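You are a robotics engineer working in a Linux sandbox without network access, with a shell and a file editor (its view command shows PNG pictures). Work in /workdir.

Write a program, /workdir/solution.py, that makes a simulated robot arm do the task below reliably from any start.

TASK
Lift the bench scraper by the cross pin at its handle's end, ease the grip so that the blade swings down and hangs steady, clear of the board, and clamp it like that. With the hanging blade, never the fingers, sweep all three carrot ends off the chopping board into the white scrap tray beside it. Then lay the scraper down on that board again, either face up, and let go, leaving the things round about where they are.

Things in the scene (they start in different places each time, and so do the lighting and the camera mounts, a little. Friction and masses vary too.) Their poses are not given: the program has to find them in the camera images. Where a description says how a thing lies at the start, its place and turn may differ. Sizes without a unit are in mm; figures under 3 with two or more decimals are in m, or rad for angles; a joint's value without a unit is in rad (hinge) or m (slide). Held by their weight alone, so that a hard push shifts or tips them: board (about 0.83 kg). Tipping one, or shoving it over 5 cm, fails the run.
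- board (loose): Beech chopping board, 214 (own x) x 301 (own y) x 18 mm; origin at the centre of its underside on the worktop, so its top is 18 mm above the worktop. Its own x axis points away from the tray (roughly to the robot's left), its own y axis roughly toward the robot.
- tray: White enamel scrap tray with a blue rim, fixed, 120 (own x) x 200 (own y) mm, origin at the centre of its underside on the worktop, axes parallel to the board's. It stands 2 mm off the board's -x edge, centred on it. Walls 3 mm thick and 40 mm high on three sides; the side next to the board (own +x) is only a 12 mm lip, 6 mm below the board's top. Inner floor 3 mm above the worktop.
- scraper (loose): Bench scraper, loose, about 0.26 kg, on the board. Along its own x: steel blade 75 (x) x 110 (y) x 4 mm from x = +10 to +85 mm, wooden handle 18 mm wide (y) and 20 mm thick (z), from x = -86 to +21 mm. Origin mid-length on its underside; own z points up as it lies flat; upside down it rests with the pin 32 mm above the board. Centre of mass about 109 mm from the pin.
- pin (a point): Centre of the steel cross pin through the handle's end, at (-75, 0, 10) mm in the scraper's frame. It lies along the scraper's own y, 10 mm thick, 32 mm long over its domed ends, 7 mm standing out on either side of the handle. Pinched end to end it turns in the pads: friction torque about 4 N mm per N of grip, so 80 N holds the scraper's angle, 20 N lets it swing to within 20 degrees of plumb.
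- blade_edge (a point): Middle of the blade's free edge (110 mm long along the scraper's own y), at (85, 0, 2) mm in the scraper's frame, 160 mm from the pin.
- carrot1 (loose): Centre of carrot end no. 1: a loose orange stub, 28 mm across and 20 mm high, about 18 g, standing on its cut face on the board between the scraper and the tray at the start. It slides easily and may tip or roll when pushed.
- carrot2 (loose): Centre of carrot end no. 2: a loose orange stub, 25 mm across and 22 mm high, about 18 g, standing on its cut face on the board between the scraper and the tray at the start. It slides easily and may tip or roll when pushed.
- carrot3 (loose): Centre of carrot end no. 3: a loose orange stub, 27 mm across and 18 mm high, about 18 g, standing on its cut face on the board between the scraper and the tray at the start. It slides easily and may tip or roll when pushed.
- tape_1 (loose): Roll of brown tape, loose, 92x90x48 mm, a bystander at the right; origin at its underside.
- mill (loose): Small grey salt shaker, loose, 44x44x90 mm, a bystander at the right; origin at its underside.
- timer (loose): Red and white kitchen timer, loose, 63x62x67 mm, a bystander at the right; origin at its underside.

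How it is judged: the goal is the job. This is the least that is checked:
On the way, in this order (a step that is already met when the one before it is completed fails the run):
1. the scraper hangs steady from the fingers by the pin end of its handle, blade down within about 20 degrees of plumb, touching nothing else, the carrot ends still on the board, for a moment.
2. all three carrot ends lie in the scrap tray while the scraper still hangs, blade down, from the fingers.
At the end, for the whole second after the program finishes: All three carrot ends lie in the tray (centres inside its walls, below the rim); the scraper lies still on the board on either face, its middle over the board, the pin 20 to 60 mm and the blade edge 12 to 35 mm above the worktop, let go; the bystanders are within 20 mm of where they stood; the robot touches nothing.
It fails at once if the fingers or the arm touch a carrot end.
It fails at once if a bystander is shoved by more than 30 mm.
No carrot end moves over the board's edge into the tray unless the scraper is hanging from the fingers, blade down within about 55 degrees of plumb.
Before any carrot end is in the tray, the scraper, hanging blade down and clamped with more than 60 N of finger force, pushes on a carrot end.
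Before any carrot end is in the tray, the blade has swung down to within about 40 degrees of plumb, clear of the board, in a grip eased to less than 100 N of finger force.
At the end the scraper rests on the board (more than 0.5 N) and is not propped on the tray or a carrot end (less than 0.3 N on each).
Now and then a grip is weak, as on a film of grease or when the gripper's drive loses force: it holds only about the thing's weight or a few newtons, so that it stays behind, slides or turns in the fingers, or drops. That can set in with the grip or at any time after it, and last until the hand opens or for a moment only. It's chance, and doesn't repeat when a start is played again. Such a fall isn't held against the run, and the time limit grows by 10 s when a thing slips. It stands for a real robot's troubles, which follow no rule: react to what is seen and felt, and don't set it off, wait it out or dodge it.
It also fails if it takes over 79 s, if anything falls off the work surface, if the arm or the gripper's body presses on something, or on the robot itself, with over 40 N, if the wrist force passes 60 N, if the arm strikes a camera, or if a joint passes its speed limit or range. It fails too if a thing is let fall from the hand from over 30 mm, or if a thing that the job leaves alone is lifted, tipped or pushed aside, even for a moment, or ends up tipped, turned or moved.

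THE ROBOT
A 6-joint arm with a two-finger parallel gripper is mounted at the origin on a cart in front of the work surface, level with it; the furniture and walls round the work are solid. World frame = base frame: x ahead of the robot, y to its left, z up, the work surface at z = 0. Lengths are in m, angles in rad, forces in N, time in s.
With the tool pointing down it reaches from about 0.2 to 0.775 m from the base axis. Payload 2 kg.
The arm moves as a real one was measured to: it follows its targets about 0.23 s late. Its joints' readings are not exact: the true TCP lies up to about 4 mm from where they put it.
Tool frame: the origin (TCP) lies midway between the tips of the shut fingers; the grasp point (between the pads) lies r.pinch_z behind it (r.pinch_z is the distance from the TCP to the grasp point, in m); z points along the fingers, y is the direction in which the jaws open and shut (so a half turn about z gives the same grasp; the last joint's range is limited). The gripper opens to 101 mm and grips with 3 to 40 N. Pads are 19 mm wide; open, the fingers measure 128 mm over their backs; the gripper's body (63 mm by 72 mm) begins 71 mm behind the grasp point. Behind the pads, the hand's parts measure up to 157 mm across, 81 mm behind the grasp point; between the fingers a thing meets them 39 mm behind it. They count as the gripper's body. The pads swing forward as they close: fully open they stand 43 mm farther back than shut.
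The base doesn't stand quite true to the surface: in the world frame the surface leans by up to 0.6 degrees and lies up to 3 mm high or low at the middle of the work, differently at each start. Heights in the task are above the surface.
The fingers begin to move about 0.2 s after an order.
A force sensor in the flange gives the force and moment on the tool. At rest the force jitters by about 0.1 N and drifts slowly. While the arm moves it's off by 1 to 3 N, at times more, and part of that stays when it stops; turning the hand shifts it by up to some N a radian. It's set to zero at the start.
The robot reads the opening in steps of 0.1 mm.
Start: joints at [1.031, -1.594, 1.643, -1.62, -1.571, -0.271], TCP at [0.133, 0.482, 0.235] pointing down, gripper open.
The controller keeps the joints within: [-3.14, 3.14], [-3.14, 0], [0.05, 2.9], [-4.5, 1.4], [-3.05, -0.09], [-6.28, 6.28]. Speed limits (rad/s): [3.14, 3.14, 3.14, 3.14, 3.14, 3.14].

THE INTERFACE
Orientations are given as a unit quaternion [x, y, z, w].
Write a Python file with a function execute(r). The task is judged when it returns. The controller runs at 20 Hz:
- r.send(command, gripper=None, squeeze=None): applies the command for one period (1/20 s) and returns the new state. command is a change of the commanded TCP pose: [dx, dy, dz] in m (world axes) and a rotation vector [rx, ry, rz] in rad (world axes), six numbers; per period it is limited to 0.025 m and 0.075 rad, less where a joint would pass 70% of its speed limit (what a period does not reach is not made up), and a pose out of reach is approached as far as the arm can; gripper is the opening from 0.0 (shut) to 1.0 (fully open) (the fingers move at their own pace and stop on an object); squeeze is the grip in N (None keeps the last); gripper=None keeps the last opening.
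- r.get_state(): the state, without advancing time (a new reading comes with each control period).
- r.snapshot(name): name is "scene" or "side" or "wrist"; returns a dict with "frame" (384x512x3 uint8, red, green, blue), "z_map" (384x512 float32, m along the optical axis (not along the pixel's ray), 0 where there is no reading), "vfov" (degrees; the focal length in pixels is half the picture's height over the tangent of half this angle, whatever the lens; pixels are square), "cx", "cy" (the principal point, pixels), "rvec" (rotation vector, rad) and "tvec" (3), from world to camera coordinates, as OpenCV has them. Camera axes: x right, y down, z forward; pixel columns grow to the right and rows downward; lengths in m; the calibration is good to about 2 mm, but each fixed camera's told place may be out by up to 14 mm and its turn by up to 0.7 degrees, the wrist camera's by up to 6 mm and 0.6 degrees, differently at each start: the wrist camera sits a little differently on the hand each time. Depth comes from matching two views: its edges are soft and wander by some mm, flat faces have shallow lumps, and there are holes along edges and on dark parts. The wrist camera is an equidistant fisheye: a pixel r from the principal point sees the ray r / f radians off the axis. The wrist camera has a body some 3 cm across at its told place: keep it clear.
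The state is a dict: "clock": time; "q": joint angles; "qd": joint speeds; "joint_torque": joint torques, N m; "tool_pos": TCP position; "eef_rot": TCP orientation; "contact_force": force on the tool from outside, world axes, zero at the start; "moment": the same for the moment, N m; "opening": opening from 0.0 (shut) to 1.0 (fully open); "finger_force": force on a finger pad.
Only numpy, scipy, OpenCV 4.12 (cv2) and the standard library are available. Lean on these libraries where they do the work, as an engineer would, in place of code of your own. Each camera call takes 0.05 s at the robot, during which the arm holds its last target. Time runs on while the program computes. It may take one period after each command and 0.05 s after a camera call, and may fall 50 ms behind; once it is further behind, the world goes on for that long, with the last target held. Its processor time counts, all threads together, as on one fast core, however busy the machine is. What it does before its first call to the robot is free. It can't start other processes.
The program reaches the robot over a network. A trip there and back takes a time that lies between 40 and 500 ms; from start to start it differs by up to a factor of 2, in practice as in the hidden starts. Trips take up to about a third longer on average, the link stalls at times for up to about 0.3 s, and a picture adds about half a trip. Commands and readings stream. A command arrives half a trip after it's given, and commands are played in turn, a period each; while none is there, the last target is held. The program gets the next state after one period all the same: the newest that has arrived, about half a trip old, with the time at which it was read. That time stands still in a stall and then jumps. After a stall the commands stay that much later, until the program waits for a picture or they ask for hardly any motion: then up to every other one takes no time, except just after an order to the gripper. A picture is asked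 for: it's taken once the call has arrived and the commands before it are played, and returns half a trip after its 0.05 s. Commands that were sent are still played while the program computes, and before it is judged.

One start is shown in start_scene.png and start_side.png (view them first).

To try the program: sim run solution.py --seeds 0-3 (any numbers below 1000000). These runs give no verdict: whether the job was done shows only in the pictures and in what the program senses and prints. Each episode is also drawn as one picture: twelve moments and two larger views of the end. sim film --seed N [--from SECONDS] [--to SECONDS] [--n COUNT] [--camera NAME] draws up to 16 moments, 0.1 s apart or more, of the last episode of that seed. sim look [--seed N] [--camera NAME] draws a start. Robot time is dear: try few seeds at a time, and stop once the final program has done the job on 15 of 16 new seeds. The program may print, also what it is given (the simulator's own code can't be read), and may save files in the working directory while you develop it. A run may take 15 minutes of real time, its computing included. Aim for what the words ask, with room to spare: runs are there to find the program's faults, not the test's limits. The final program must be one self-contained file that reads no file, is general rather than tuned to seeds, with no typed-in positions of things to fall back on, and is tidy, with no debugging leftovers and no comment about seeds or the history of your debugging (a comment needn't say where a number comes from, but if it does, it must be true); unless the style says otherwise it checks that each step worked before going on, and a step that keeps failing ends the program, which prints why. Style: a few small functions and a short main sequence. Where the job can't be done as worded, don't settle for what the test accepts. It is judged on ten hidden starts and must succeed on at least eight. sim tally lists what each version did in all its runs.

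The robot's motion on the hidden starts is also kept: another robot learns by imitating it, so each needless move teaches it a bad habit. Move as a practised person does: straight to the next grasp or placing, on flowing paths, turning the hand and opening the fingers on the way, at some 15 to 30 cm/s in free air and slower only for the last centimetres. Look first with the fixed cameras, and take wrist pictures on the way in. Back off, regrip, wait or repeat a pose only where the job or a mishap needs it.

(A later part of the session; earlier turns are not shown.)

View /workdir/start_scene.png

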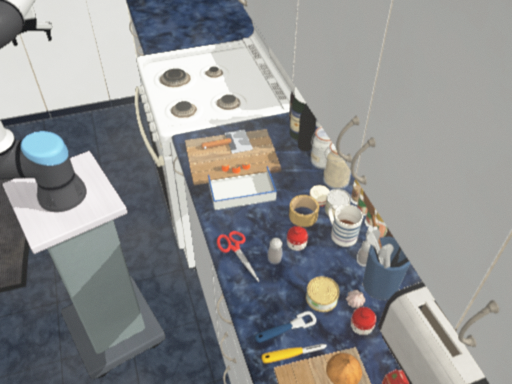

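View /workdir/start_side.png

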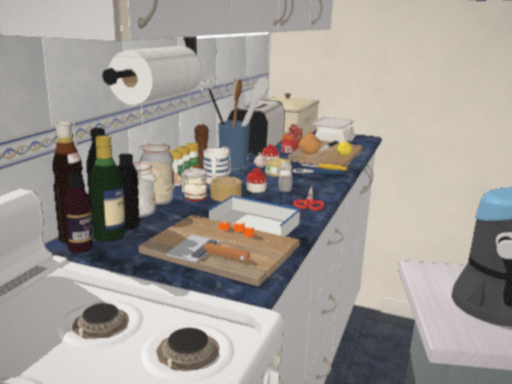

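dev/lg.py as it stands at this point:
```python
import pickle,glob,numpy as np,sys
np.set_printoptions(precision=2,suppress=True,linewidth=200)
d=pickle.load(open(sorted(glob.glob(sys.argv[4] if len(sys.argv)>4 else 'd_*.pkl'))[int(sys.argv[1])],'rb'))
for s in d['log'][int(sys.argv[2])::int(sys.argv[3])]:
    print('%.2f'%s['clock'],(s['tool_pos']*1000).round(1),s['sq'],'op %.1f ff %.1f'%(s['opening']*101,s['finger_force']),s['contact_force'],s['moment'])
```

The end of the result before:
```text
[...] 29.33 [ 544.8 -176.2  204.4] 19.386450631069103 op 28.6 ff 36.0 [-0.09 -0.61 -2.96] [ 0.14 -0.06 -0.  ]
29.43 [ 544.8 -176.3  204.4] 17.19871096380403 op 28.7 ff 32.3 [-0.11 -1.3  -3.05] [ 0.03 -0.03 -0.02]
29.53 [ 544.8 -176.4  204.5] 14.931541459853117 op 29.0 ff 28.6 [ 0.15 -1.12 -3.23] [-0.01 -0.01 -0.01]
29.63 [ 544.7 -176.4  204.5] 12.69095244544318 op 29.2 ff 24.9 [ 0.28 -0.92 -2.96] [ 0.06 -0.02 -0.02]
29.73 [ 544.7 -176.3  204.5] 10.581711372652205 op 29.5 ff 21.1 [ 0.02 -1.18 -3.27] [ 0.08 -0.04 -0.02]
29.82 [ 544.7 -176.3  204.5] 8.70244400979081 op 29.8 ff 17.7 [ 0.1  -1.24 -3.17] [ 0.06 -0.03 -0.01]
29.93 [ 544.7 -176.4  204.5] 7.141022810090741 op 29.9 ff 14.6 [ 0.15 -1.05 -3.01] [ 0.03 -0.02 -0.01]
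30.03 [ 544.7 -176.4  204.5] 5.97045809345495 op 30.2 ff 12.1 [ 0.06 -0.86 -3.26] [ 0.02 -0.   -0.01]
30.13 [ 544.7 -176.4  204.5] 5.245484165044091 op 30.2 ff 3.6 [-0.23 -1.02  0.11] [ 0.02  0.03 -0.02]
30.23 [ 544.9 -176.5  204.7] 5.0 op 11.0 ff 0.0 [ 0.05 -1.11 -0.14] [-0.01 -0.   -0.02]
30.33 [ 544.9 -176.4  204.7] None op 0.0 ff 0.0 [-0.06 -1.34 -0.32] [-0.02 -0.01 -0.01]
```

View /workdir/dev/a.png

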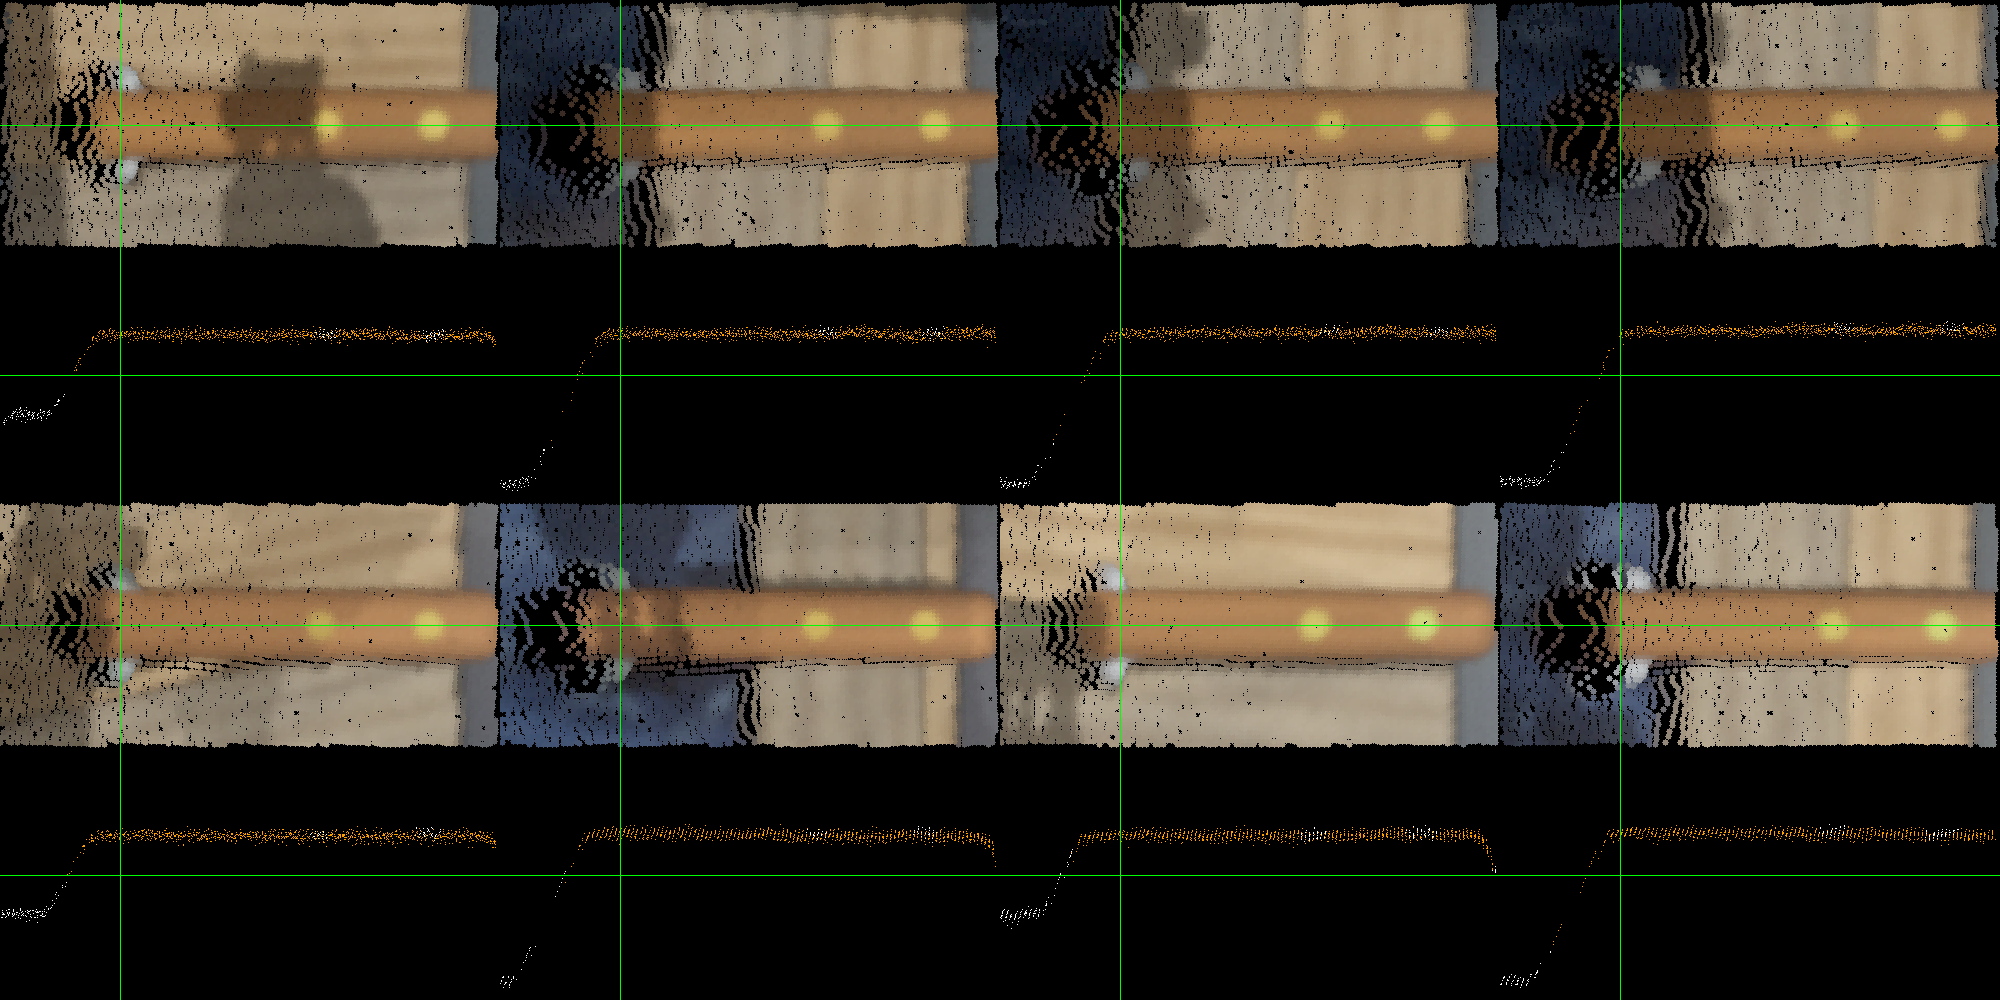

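```bash
cd /workdir; sim film --seed 19 --from 17.5 --to 22 --n 16 --camera wrist; cp pics/part_*_19.png dev/b.png 2>/dev/null; ls -t pics | head -3; cd dev; python3 lg.py 0 0 2 d_220026094.pkl | awk '$1>17.4 && $1<20.3 || $1>34.8 && $1<35.6 || $1>5.4 && $1<6.2'
```

View /workdir/dev/b.png

```text
picture: /workdir/pics/part_1_19.png
part_1_19.png
film_40_19.png
film_39_18.png
5.50 [459.9 -65.2  18.7] None op 44.2 ff 0.0 [ 0.57 -0.91 -0.04] [-0.01  0.01  0.01]
5.60 [459.9 -65.2  18.6] None op 31.4 ff 1.2 [0.81 1.08 0.67] [ 0.29 -0.08 -0.01]
5.69 [460.3 -65.4  19.1] None op 28.7 ff 34.1 [-2.22 -0.33 10.43] [0.26 0.79 0.02]
5.80 [460.3 -65.4  19.1] None op 28.7 ff 34.1 [-2.51 -0.17 10.62] [0.27 0.78 0.02]
5.90 [460.3 -65.4  19.1] None op 28.7 ff 34.1 [-2.04 -0.29  9.87] [0.23 0.7  0.01]
6.00 [460.2 -65.4  19.2] None op 28.6 ff 35.5 [ 0.92 -1.59  1.76] [-0.15 -0.26  0.03]
6.10 [459.9 -65.2  20.1] None op 28.6 ff 36.0 [ 0.62 -1.31 -1.97] [-0.05 -0.08  0.01]
17.50 [601.7 -52.9  21.1] None op 55.6 ff 0.0 [-1.06 -0.99 -0.29] [-0.01 -0.01  0.  ]
17.60 [601.7 -52.9  19.9] None op 55.6 ff 0.0 [-0.95 -1.63 -0.62] [-0.01 -0.01 -0.  ]
17.70 [601.7 -52.9  19.4] None op 54.4 ff 0.0 [-0.5  -1.2  -0.47] [-0.01 -0.01 -0.  ]
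17.80 [601.7 -52.9  19.2] None op 42.0 ff 0.0 [-0.66 -1.35 -0.08] [-0.01 -0.02 -0.01]
17.89 [601.7 -52.9  19.1] None op 30.6 ff 8.4 [-2.68 -0.7   7.29] [ 0.19  0.54 -0.01]
18.00 [602.1 -53.   19.6] None op 28.7 ff 34.7 [-2.04 -1.2   6.91] [ 0.09  0.38 -0.07]
18.10 [602.1 -53.   19.6] None op 28.7 ff 34.7 [-2.22 -1.12  6.89] [ 0.09  0.4  -0.06]
18.20 [602.1 -53.   19.6] None op 28.7 ff 34.8 [-1.54 -1.27  6.  ] [ 0.07  0.28 -0.07]
18.30 [601.9 -53.   19.7] None op 28.6 ff 35.8 [-0.55 -1.4  -0.01] [ 0.   -0.1  -0.01]
18.40 [601.5 -53.   20.8] None op 28.6 ff 36.0 [-0.47 -1.46 -1.76] [-0.08 -0.08  0.02]
18.50 [601.4 -53.2  24.3] None op 28.6 ff 36.0 [-0.21 -1.55 -1.69] [-0.08 -0.04  0.03]
18.60 [601.2 -53.7  30.6] None op 28.6 ff 36.0 [-0.32 -2.13 -2.04] [-0.04 -0.   -0.  ]
18.70 [600.8 -54.7  40. ] None op 28.6 ff 36.1 [-0.99 -1.47 -1.77] [ 0.01 -0.03 -0.01]
18.80 [599.9 -56.9  52.2] None op 28.6 ff 36.1 [-0.53 -0.52 -2.57] [ 0.07 -0.04  0.  ]
18.90 [598.5 -60.4  66.7] None op 28.6 ff 36.1 [-0.44 -0.09 -2.38] [ 0.08 -0.04 -0.01]
19.00 [596.5 -65.4  82.9] None op 28.6 ff 36.1 [ 0.3  -0.35 -2.12] [ 0.09 -0.02 -0.02]
19.10 [593.6 -72.1  99.7] None op 28.4 ff 36.1 [ 1.1  -0.88 -3.02] [ 0.1  -0.03 -0.  ]
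19.19 [590.3 -79.8 114.8] None op 28.4 ff 36.2 [ 0.17  0.25 -3.05] [ 0.11 -0.04  0.  ]
19.30 [585.5 -90.8 131.8] None op 28.4 ff 36.2 [-0.66 -0.67 -3.55] [ 0.08 -0.02 -0.01]
19.39 [ 580.8 -101.2  145.4] None op 28.4 ff 36.2 [-0.86 -1.22 -2.14] [ 0.1  -0.04 -0.01]
19.50 [ 575.1 -114.   161.1] None op 28.4 ff 36.3 [-0.19 -0.5  -3.38] [ 0.1  -0.07 -0.02]
19.60 [ 569.6 -126.1  174.7] None op 28.4 ff 36.3 [ 0.01  1.21 -3.11] [ 0.26 -0.13 -0.02]
19.70 [ 563.9 -138.5  186.3] None op 28.4 ff 36.3 [ 0.83 -0.49 -4.2 ] [ 0.19 -0.09 -0.02]
19.80 [ 558.2 -150.4  194.7] None op 28.4 ff 36.3 [-1.1  -3.46 -3.18] [-0.08  0.03  0.  ]
19.90 [ 553.1 -160.7  199.8] None op 28.4 ff 36.3 [-0.63 -1.55 -1.84] [-0.16  0.05 -0.01]
20.00 [ 549.3 -168.1  202.4] None op 28.4 ff 36.3 [-0.46 -2.18 -2.45] [ 0.02 -0.01 -0.01]
20.10 [ 547.  -172.5  203.6] 25.938448550120775 op 28.4 ff 36.3 [-0.76 -0.65 -4.56] [ 0.1  -0.04 -0.01]
20.18 [ 546.  -174.5  204. ] 25.450358297419427 op 28.4 ff 36.3 [ 0.05 -0.89 -3.31] [ 0.02 -0.01 -0.01]
34.90 [618.4 -46.1  18.4] None op 48.5 ff 0.0 [-0.58 -1.22 -0.36] [-0.01 -0.01 -0.01]
35.00 [618.4 -46.1  18.3] None op 35.7 ff 0.0 [-0.66 -1.21 -0.25] [-0.    0.   -0.01]
35.10 [618.8 -46.2  18.7] None op 28.7 ff 34.9 [-2.15 -1.79  6.44] [ 0.06  0.39 -0.07]
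35.20 [618.8 -46.2  18.7] None op 28.7 ff 35.0 [-1.91 -1.14  7.09] [ 0.09  0.45 -0.06]
35.30 [618.8 -46.2  18.7] None op 28.7 ff 35.0 [-1.88 -1.44  6.89] [ 0.09  0.44 -0.07]
35.40 [618.8 -46.2  18.8] None op 28.7 ff 35.1 [-0.93 -1.48  4.45] [ 0.02  0.08 -0.04]
35.50 [618.4 -46.2  19.2] None op 28.6 ff 36.0 [-1.03 -1.67 -1.06] [ 0.01 -0.08  0.01]
```

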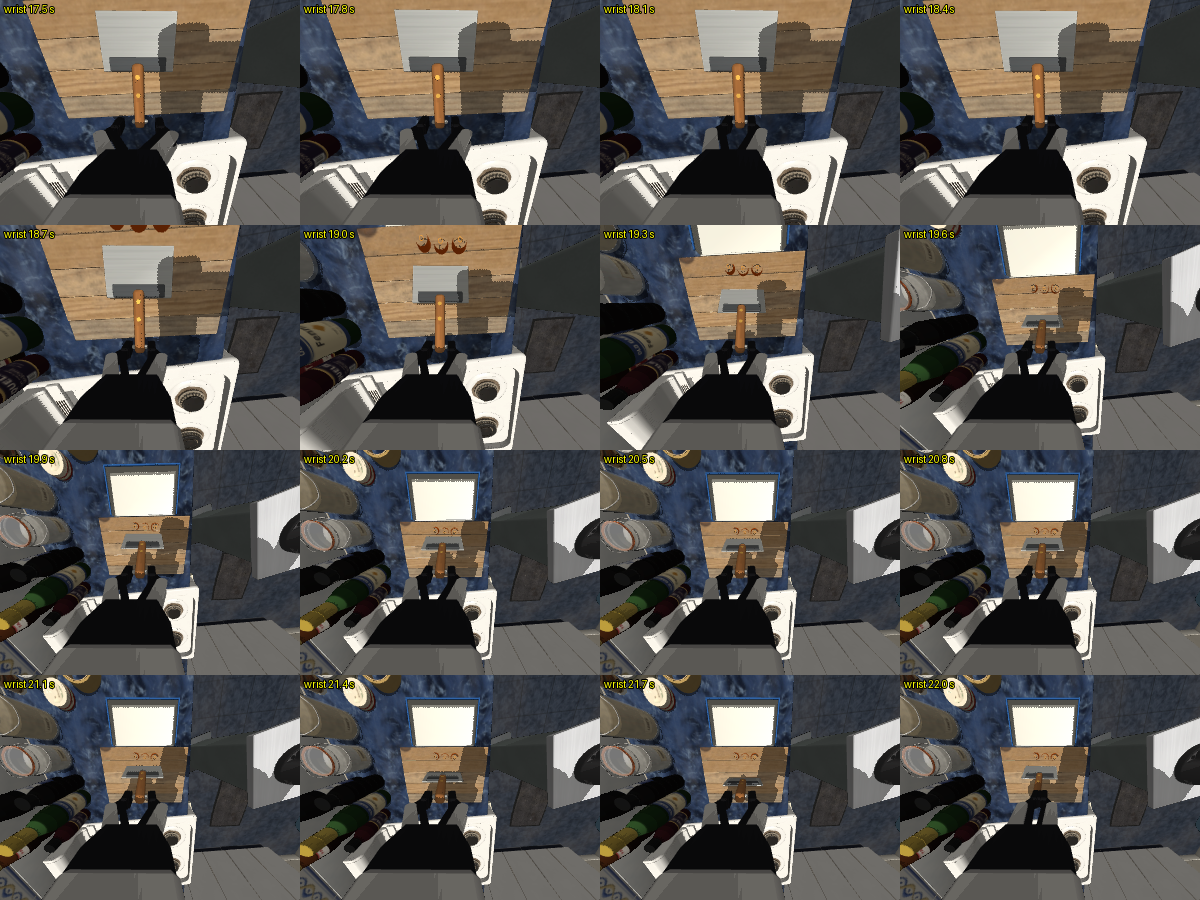

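```bash
cd /workdir/dev; mkdir -p r4; mv d_*.pkl r4; cat ../solution.py > ease.py; cat >> ease.py <<'E'

def execute(r):
    arm,scene=Arm(r),Scene(r); grasp(arm,scene)
    h=find_hold(scene.wrist_look()); print('flat',h.pin*1000)
    lift(arm,scene); last=26; ims=[]
    try:
        for q in (26,15,10,8,7,6,5,5,5,4,3,3,3):
            for s in np.linspace(last,q,6)[1:]: arm.step(squeeze=s)
            for i in range(3): arm.step()
            last=q; shot=r.snapshot('wrist'); h=find_hold(View(shot,scene.error)); st=r.get_state()
            ims.append(cv2.resize((255*(shot['frame'][150:260,180:300,::-1]/255)**.5).astype('u1'),None,fx=3,fy=3))
            print(q,'ff %.1f gap %.1f lean %.1f'%(st['finger_force'],st['opening']*101,np.degrees(h.lean)),(h.pin*1000).round(1))
    except Slip as e: print(e)
    while len(ims)%5: ims.append(ims[0]*0)
    cv2.imwrite('/workdir/dev/b.png',np.vstack([np.hstack(ims[i:i+5]) for i in range(0,len(ims),5)]))
E
cd ..; sim run dev/ease.py --seeds 13; sim run dev/ease.py --seeds 19
```

View /workdir/dev/b.png

```text
seed 13: ran (17.92 s)
  peaks (forces smoothed over 0.04 s; joint_speed as a share of its limit): {'wrist_N': 12.1, 'joint_speed': 0.35}
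  printed:
    flat [ 0.72254838 -5.74444369]
    26 ff 36.3 gap 28.4 lean 29.7 [-2.9 -4.8]
    15 ff 24.3 gap 29.2 lean 18.8 [-3.  -5.3]
    10 ff 16.6 gap 29.8 lean 10.3 [-3.2 -5.6]
    8 ff 13.6 gap 30.1 lean 8.5 [-3.  -5.8]
    7 ff 12.1 gap 30.2 lean 10.7 [-3.1 -5.5]
    6 ff 10.4 gap 30.3 lean 11.6 [-3.8 -5.6]
    5 ff 8.8 gap 30.5 lean 8.9 [-2.9 -5.9]
    5 ff 8.8 gap 30.5 lean 9.2 [-3.3 -5.7]
    5 ff 8.8 gap 30.5 lean 8.5 [-3.  -5.8]
    4 ff 7.1 gap 30.6 lean 7.5 [-3.3 -5.7]
    3 ff 5.4 gap 30.9 lean 5.9 [-3.  -5.9]
    3 ff 5.4 gap 30.9 lean 6.0 [-2.9 -6. ]
    3 ff 5.4 gap 30.9 lean 5.5 [-2.8 -6. ]
seed 13 drawn, picture: /workdir/pics/film_41_13.png
1 run
seed 19: ran (18.05 s)
  peaks (forces smoothed over 0.04 s; joint_speed as a share of its limit): {'wrist_N': 11.24, 'joint_speed': 0.35}
  printed:
    flat [-18.09987696  -3.15376899]
    26 ff 36.3 gap 28.4 lean 21.0 [-2.6 -5.9]
    15 ff 24.4 gap 29.2 lean 15.3 [-2.3 -6.2]
    10 ff 16.7 gap 29.8 lean 8.6 [-2.6 -6.4]
    8 ff 13.7 gap 30.1 lean 6.3 [-1.6 -6.7]
    7 ff 12.1 gap 30.2 lean 6.3 [-2.  -6.6]
    6 ff 10.5 gap 30.3 lean 7.0 [-2.2 -6.6]
    5 ff 8.8 gap 30.5 lean 5.5 [-2.  -6.6]
    5 ff 8.8 gap 30.5 lean 5.5 [-1.9 -6.6]
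    5 ff 8.8 gap 30.5 lean 5.7 [-2.3 -6.6]
    4 ff 7.2 gap 30.6 lean 4.4 [-1.8 -6.7]
    3 ff 5.5 gap 30.7 lean 3.7 [-2.  -6.8]
    3 ff 5.5 gap 30.7 lean 6.0 [-2.5 -6.6]
    3 ff 5.5 gap 30.7 lean 5.2 [-2.4 -6.7]
seed 19 drawn, picture: /workdir/pics/film_42_19.png
1 run
```

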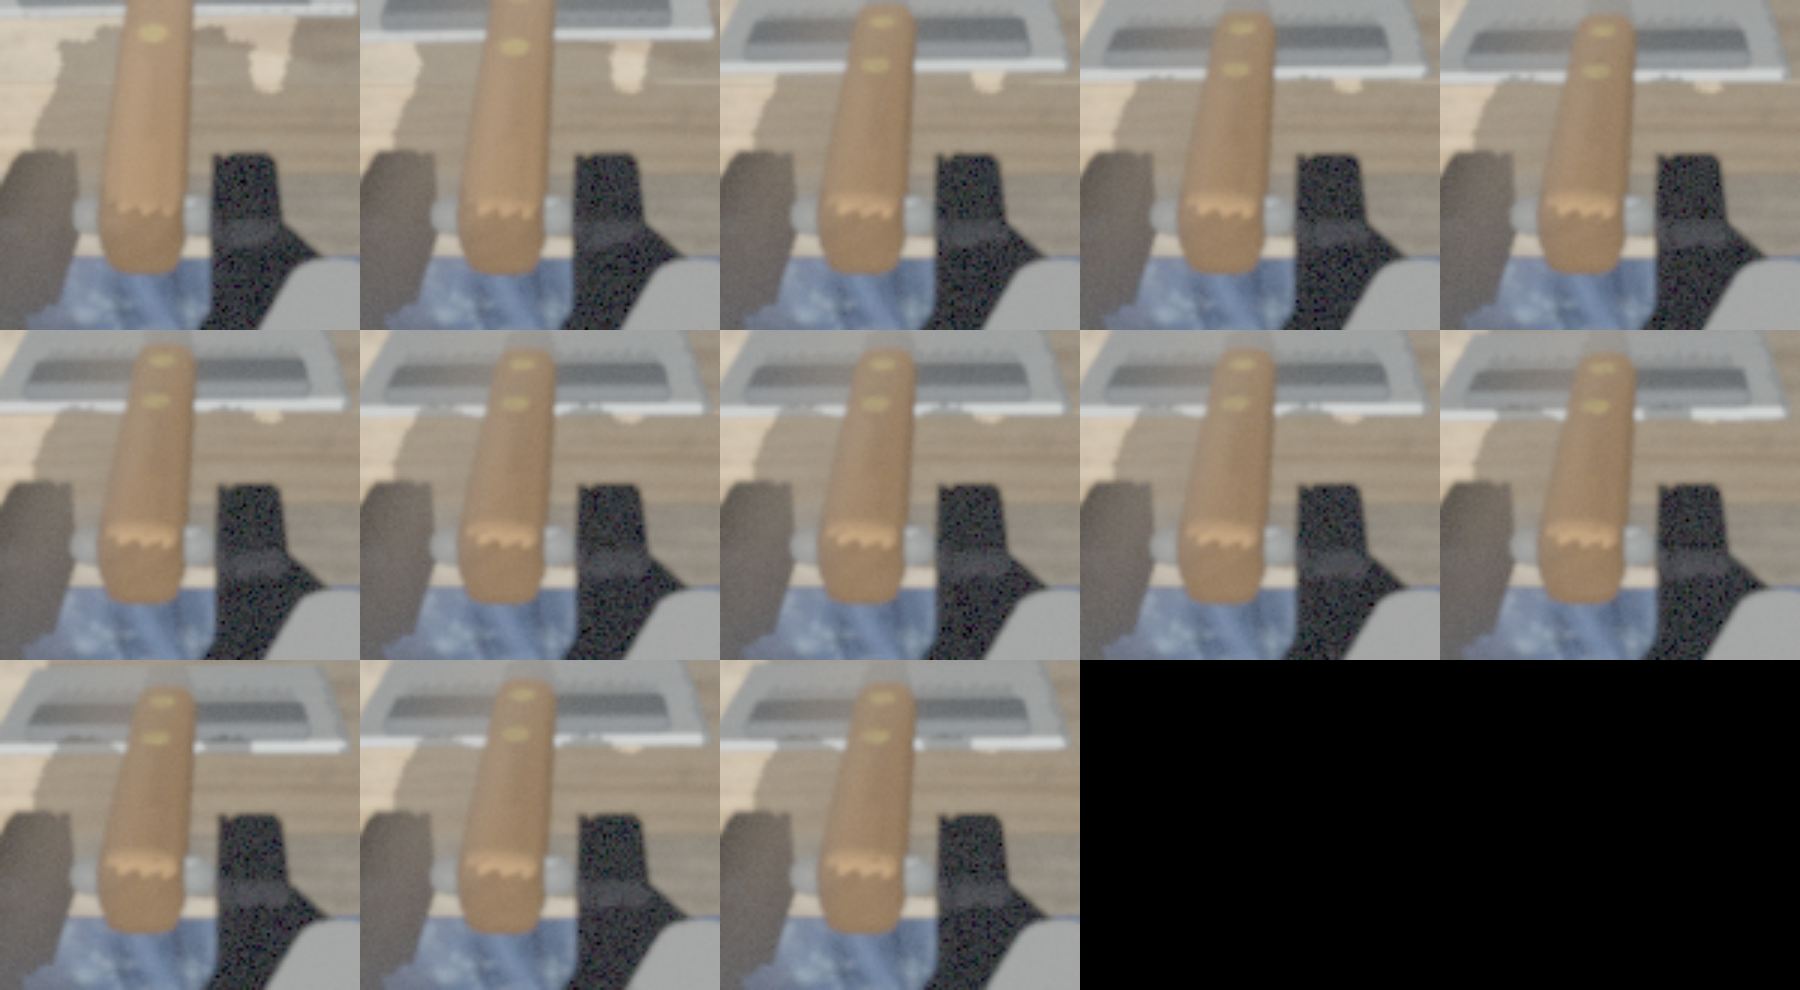

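```bash
cd /workdir/dev; cat > pl2.py <<'E'
import pickle,numpy as np,cv2,sys
from scipy.spatial.transform import Rotation
d=pickle.load(open(sys.argv[1],'rb'));ev=[e for e in d['ev'] if e[0]=='lift'];im=np.full((350*len(ev),1600,3),255,'u1')
for j,(n,a,b) in enumerate(ev):
    L=d['log'][a-14:a+150];t=(np.array([s['clock'] for s in L])-L[0]['clock'])*200
    M=np.array([Rotation.from_quat(s['eef_rot']).inv().apply(s['moment']) for s in L]);M-=M[:3].mean(0)
    for y,c in((170+M[:,1]*500,(0,0,0)),(170+M[:,0]*500,(200,200,0)),([340-s['finger_force']*3 for s in L],(0,0,255)),([340-s['tool_pos'][2]*1500 for s in L],(255,0,0)),([80-s['contact_force'][2]*10 for s in L],(0,160,0)),([340-(s['opening']*101-27)*30 for s in L],(255,0,255))):
        cv2.polylines(im,[np.c_[t,np.clip(y,0,349)+350*j].astype('i4')],False,c)
    im[170+350*j,::3]=0
cv2.imwrite('a.png',im)
E
python3 pl2.py r4/d_220026094.pkl
```

View /workdir/dev/a.png

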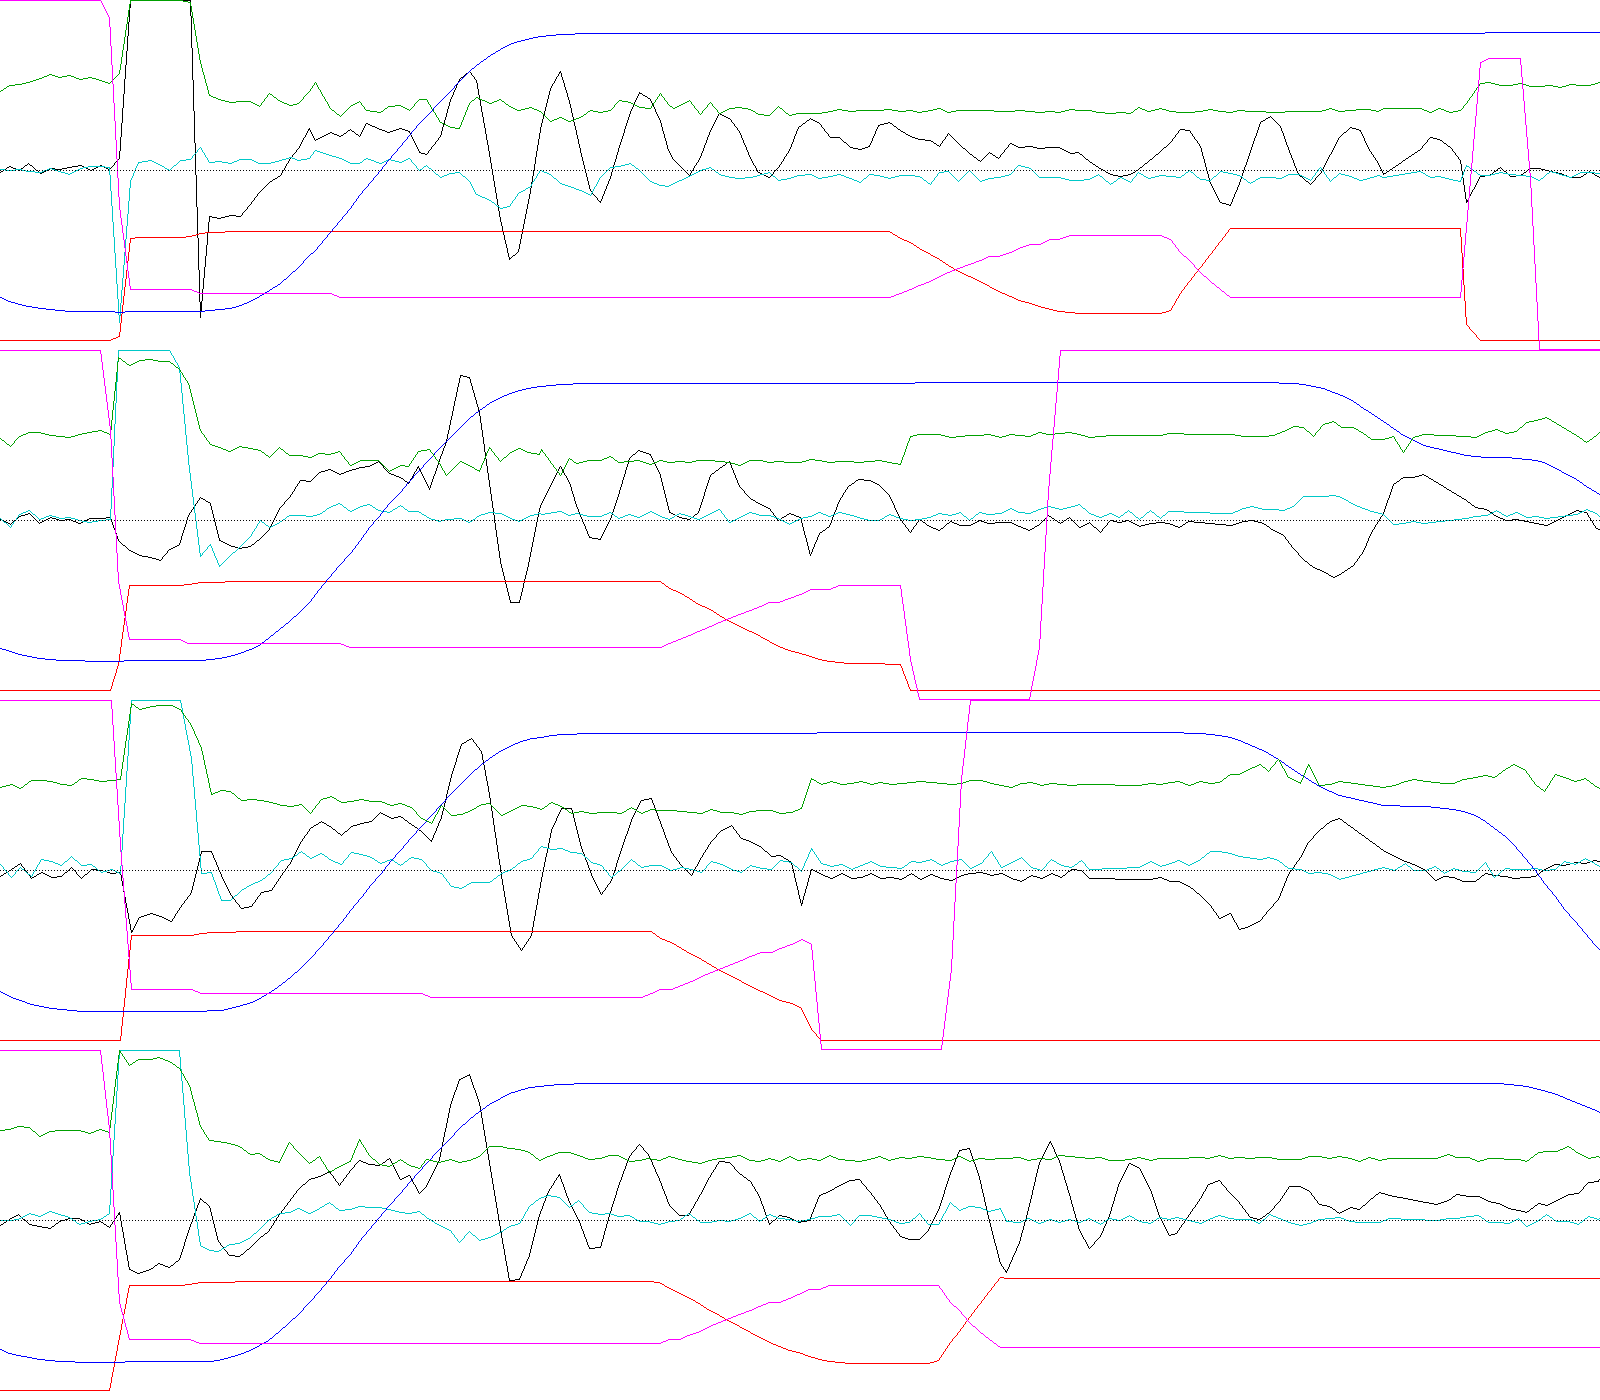

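```bash
cd /workdir/dev; cat > pl3.py <<'E'
import pickle,numpy as np,cv2,sys,glob
from scipy.spatial.transform import Rotation
T=[]
for f in sorted(sum([glob.glob(a) for a in sys.argv[1:]],[])):
  d=pickle.load(open(f,'rb'))
  for n,a,b in d['ev']:
    if n!='hang':continue
    im=np.full((240,380,3),255,'u1')
    L=d['log'][a:a+56];t=(np.array([s['clock'] for s in L])-L[0]['clock'])*130
    M=np.array([Rotation.from_quat(s['eef_rot']).inv().apply(s['moment']) for s in L]);M-=np.median(M,0)
    for y,c in((100+M[:,1]*400,(0,0,0)),(100+M[:,0]*400,(200,200,0)),([235-s['finger_force']*3 for s in L],(0,0,255)),([10-s['contact_force'][2]*10 for s in L],(0,160,0))):
        cv2.polylines(im,[np.c_[t,y].astype('i4')],False,c)
    cv2.putText(im,f,(0,235),0,.4,(0,0,0));im[0]=im[:,0]=0;T.append(im)
while len(T)%5:T.append(im*0)
cv2.imwrite('a.png',np.vstack([np.hstack(T[i:i+5]) for i in range(0,len(T),5)]))
E
python3 pl3.py 'r[1-4]/d*'; python3 lg.py 0 0 1 r1/d_217853136.pkl | awk '$1>8.8 && $1<9.3';python3 lg.py 0 0 1 r1/d_217858948.pkl | awk '$1>9.5 && $1<9.9';python3 lg.py 0 0 1 r4/d_220026094.pkl | awk '$1>21.25 && $1<21.55 || $1>29.95 && $1<30.25'
```

View /workdir/dev/a.png

```text
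8.81 [ 552.6 -200.4  204.3] 25.831260680285613 op 28.4 ff 36.3 [-2.58 -5.57 -2.74] [-0.16  0.07  0.19]
8.86 [ 552.6 -201.   204.3] 25.62161003730646 op 28.4 ff 36.3 [-2.78 -5.57 -2.3 ] [-0.15  0.08  0.18]
8.91 [ 552.6 -201.3  204.3] 25.330466141717242 op 28.4 ff 36.3 [-2.57 -5.67 -2.41] [-0.09  0.06  0.18]
8.97 [ 552.5 -201.6  204.3] 24.9601731129754 op 28.4 ff 36.3 [-2.08 -4.87 -2.55] [-0.04  0.04  0.17]
9.01 [ 552.5 -201.7  204.3] 24.51371233281959 op 28.4 ff 36.3 [-2.05 -5.72 -2.04] [-0.42  0.11  0.17]
9.05 [ 552.5 -201.9  204.3] 23.994678440936944 op 29.0 ff 27.4 [-2.44 -5.81 -2.13] [-0.34  0.12  0.17]
9.10 [ 552.5 -202.   204.3] 23.407250393037913 op 29.1 ff 24.7 [-2.62 -5.52 -2.72] [-0.26  0.2   0.17]
9.17 [ 552.5 -202.   204.3] 22.75615781436208 op 29.1 ff 24.7 [-2.07 -4.86 -2.57] [0.01 0.01 0.19]
9.20 [ 552.5 -202.   204.3] 22.046642919516703 op 29.1 ff 24.7 [-2.32 -4.63 -2.69] [ 0.09 -0.01  0.18]
9.26 [ 552.6 -201.9  204.3] 21.284418305247076 op 29.1 ff 24.7 [-2.32 -4.54 -2.9 ] [ 0.14 -0.03  0.18]
9.54 [ 519.  -233.9  202.1] 14.090550708914618 op 29.0 ff 28.1 [ 1.26 -3.85 -1.93] [-0.16 -0.12 -0.16]
9.60 [ 519.  -233.9  202.1] 13.163530193458701 op 29.1 ff 26.6 [ 1.74 -3.89 -1.9 ] [-0.16 -0.11 -0.17]
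9.65 [ 519.  -233.9  202.1] 12.255321559063052 op 29.2 ff 25.0 [ 1.54 -3.83 -1.78] [-0.17 -0.12 -0.16]
9.70 [ 519.  -233.9  202.1] 11.373237167633803 op 29.4 ff 21.6 [ 1.27 -4.14 -1.81] [-0.41 -0.02 -0.15]
9.75 [ 518.9 -234.   202.1] 10.524379044033513 op 29.5 ff 20.3 [ 1.32 -4.27 -2.15] [-0.35 -0.13 -0.15]
9.80 [ 519.  -233.9  202.1] 9.715581694752924 op 29.5 ff 20.3 [ 1.47 -3.65 -2.01] [-0.16 -0.1  -0.17]
9.85 [ 519.  -233.9  202.1] 8.953357080483299 op 29.5 ff 19.0 [ 1.55 -3.28 -1.86] [-0.05 -0.15 -0.15]
21.30 [ 544.9 -176.5  204.5] 5.97045809345495 op 30.2 ff 12.1 [-0.27 -0.85 -3.24] [-0.   -0.01 -0.01]
21.35 [ 544.9 -176.5  204.5] 5.5496417025805735 op 30.3 ff 11.1 [-0.59 -1.1  -2.98] [-0.07  0.02  0.01]
21.40 [ 544.9 -176.5  204.5] 5.245484165044091 op 30.3 ff 10.3 [-0.5  -1.05 -3.09] [-0.03  0.01 -0.01]
21.45 [ 544.9 -176.5  204.5] 5.061551449879224 op 30.3 ff 9.6 [-0.35 -1.02 -3.26] [-0.02 -0.    0.  ]
21.50 [ 544.9 -176.5  204.5] 5.0 op 30.5 ff 9.2 [-0.12 -0.91 -3.19] [ 0.03 -0.01 -0.01]
21.54 [ 544.9 -176.5  204.5] 5.0 op 30.5 ff 9.0 [-0.67 -0.52 -3.13] [ 0.06 -0.03 -0.  ]
29.98 [ 544.7 -176.4  204.5] 6.502999650240312 op 30.1 ff 13.3 [-0.13 -1.17 -3.34] [ 0.03 -0.01 -0.01]
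30.03 [ 544.7 -176.4  204.5] 5.97045809345495 op 30.2 ff 12.1 [ 0.06 -0.86 -3.26] [ 0.02 -0.   -0.01]
30.08 [ 544.7 -176.4  204.5] 5.5496417025805735 op 30.3 ff 10.6 [-0.16 -1.2  -2.81] [-0.07  0.01 -0.01]
30.13 [ 544.7 -176.4  204.5] 5.245484165044091 op 30.2 ff 3.6 [-0.23 -1.02  0.11] [ 0.02  0.03 -0.02]
30.18 [ 544.9 -176.4  204.7] 5.061551449879224 op 21.0 ff 0.0 [-0.03 -1.17 -0.47] [-0.  0.  0.]
30.23 [ 544.9 -176.5  204.7] 5.0 op 11.0 ff 0.0 [ 0.05 -1.11 -0.14] [-0.01 -0.   -0.02]
```

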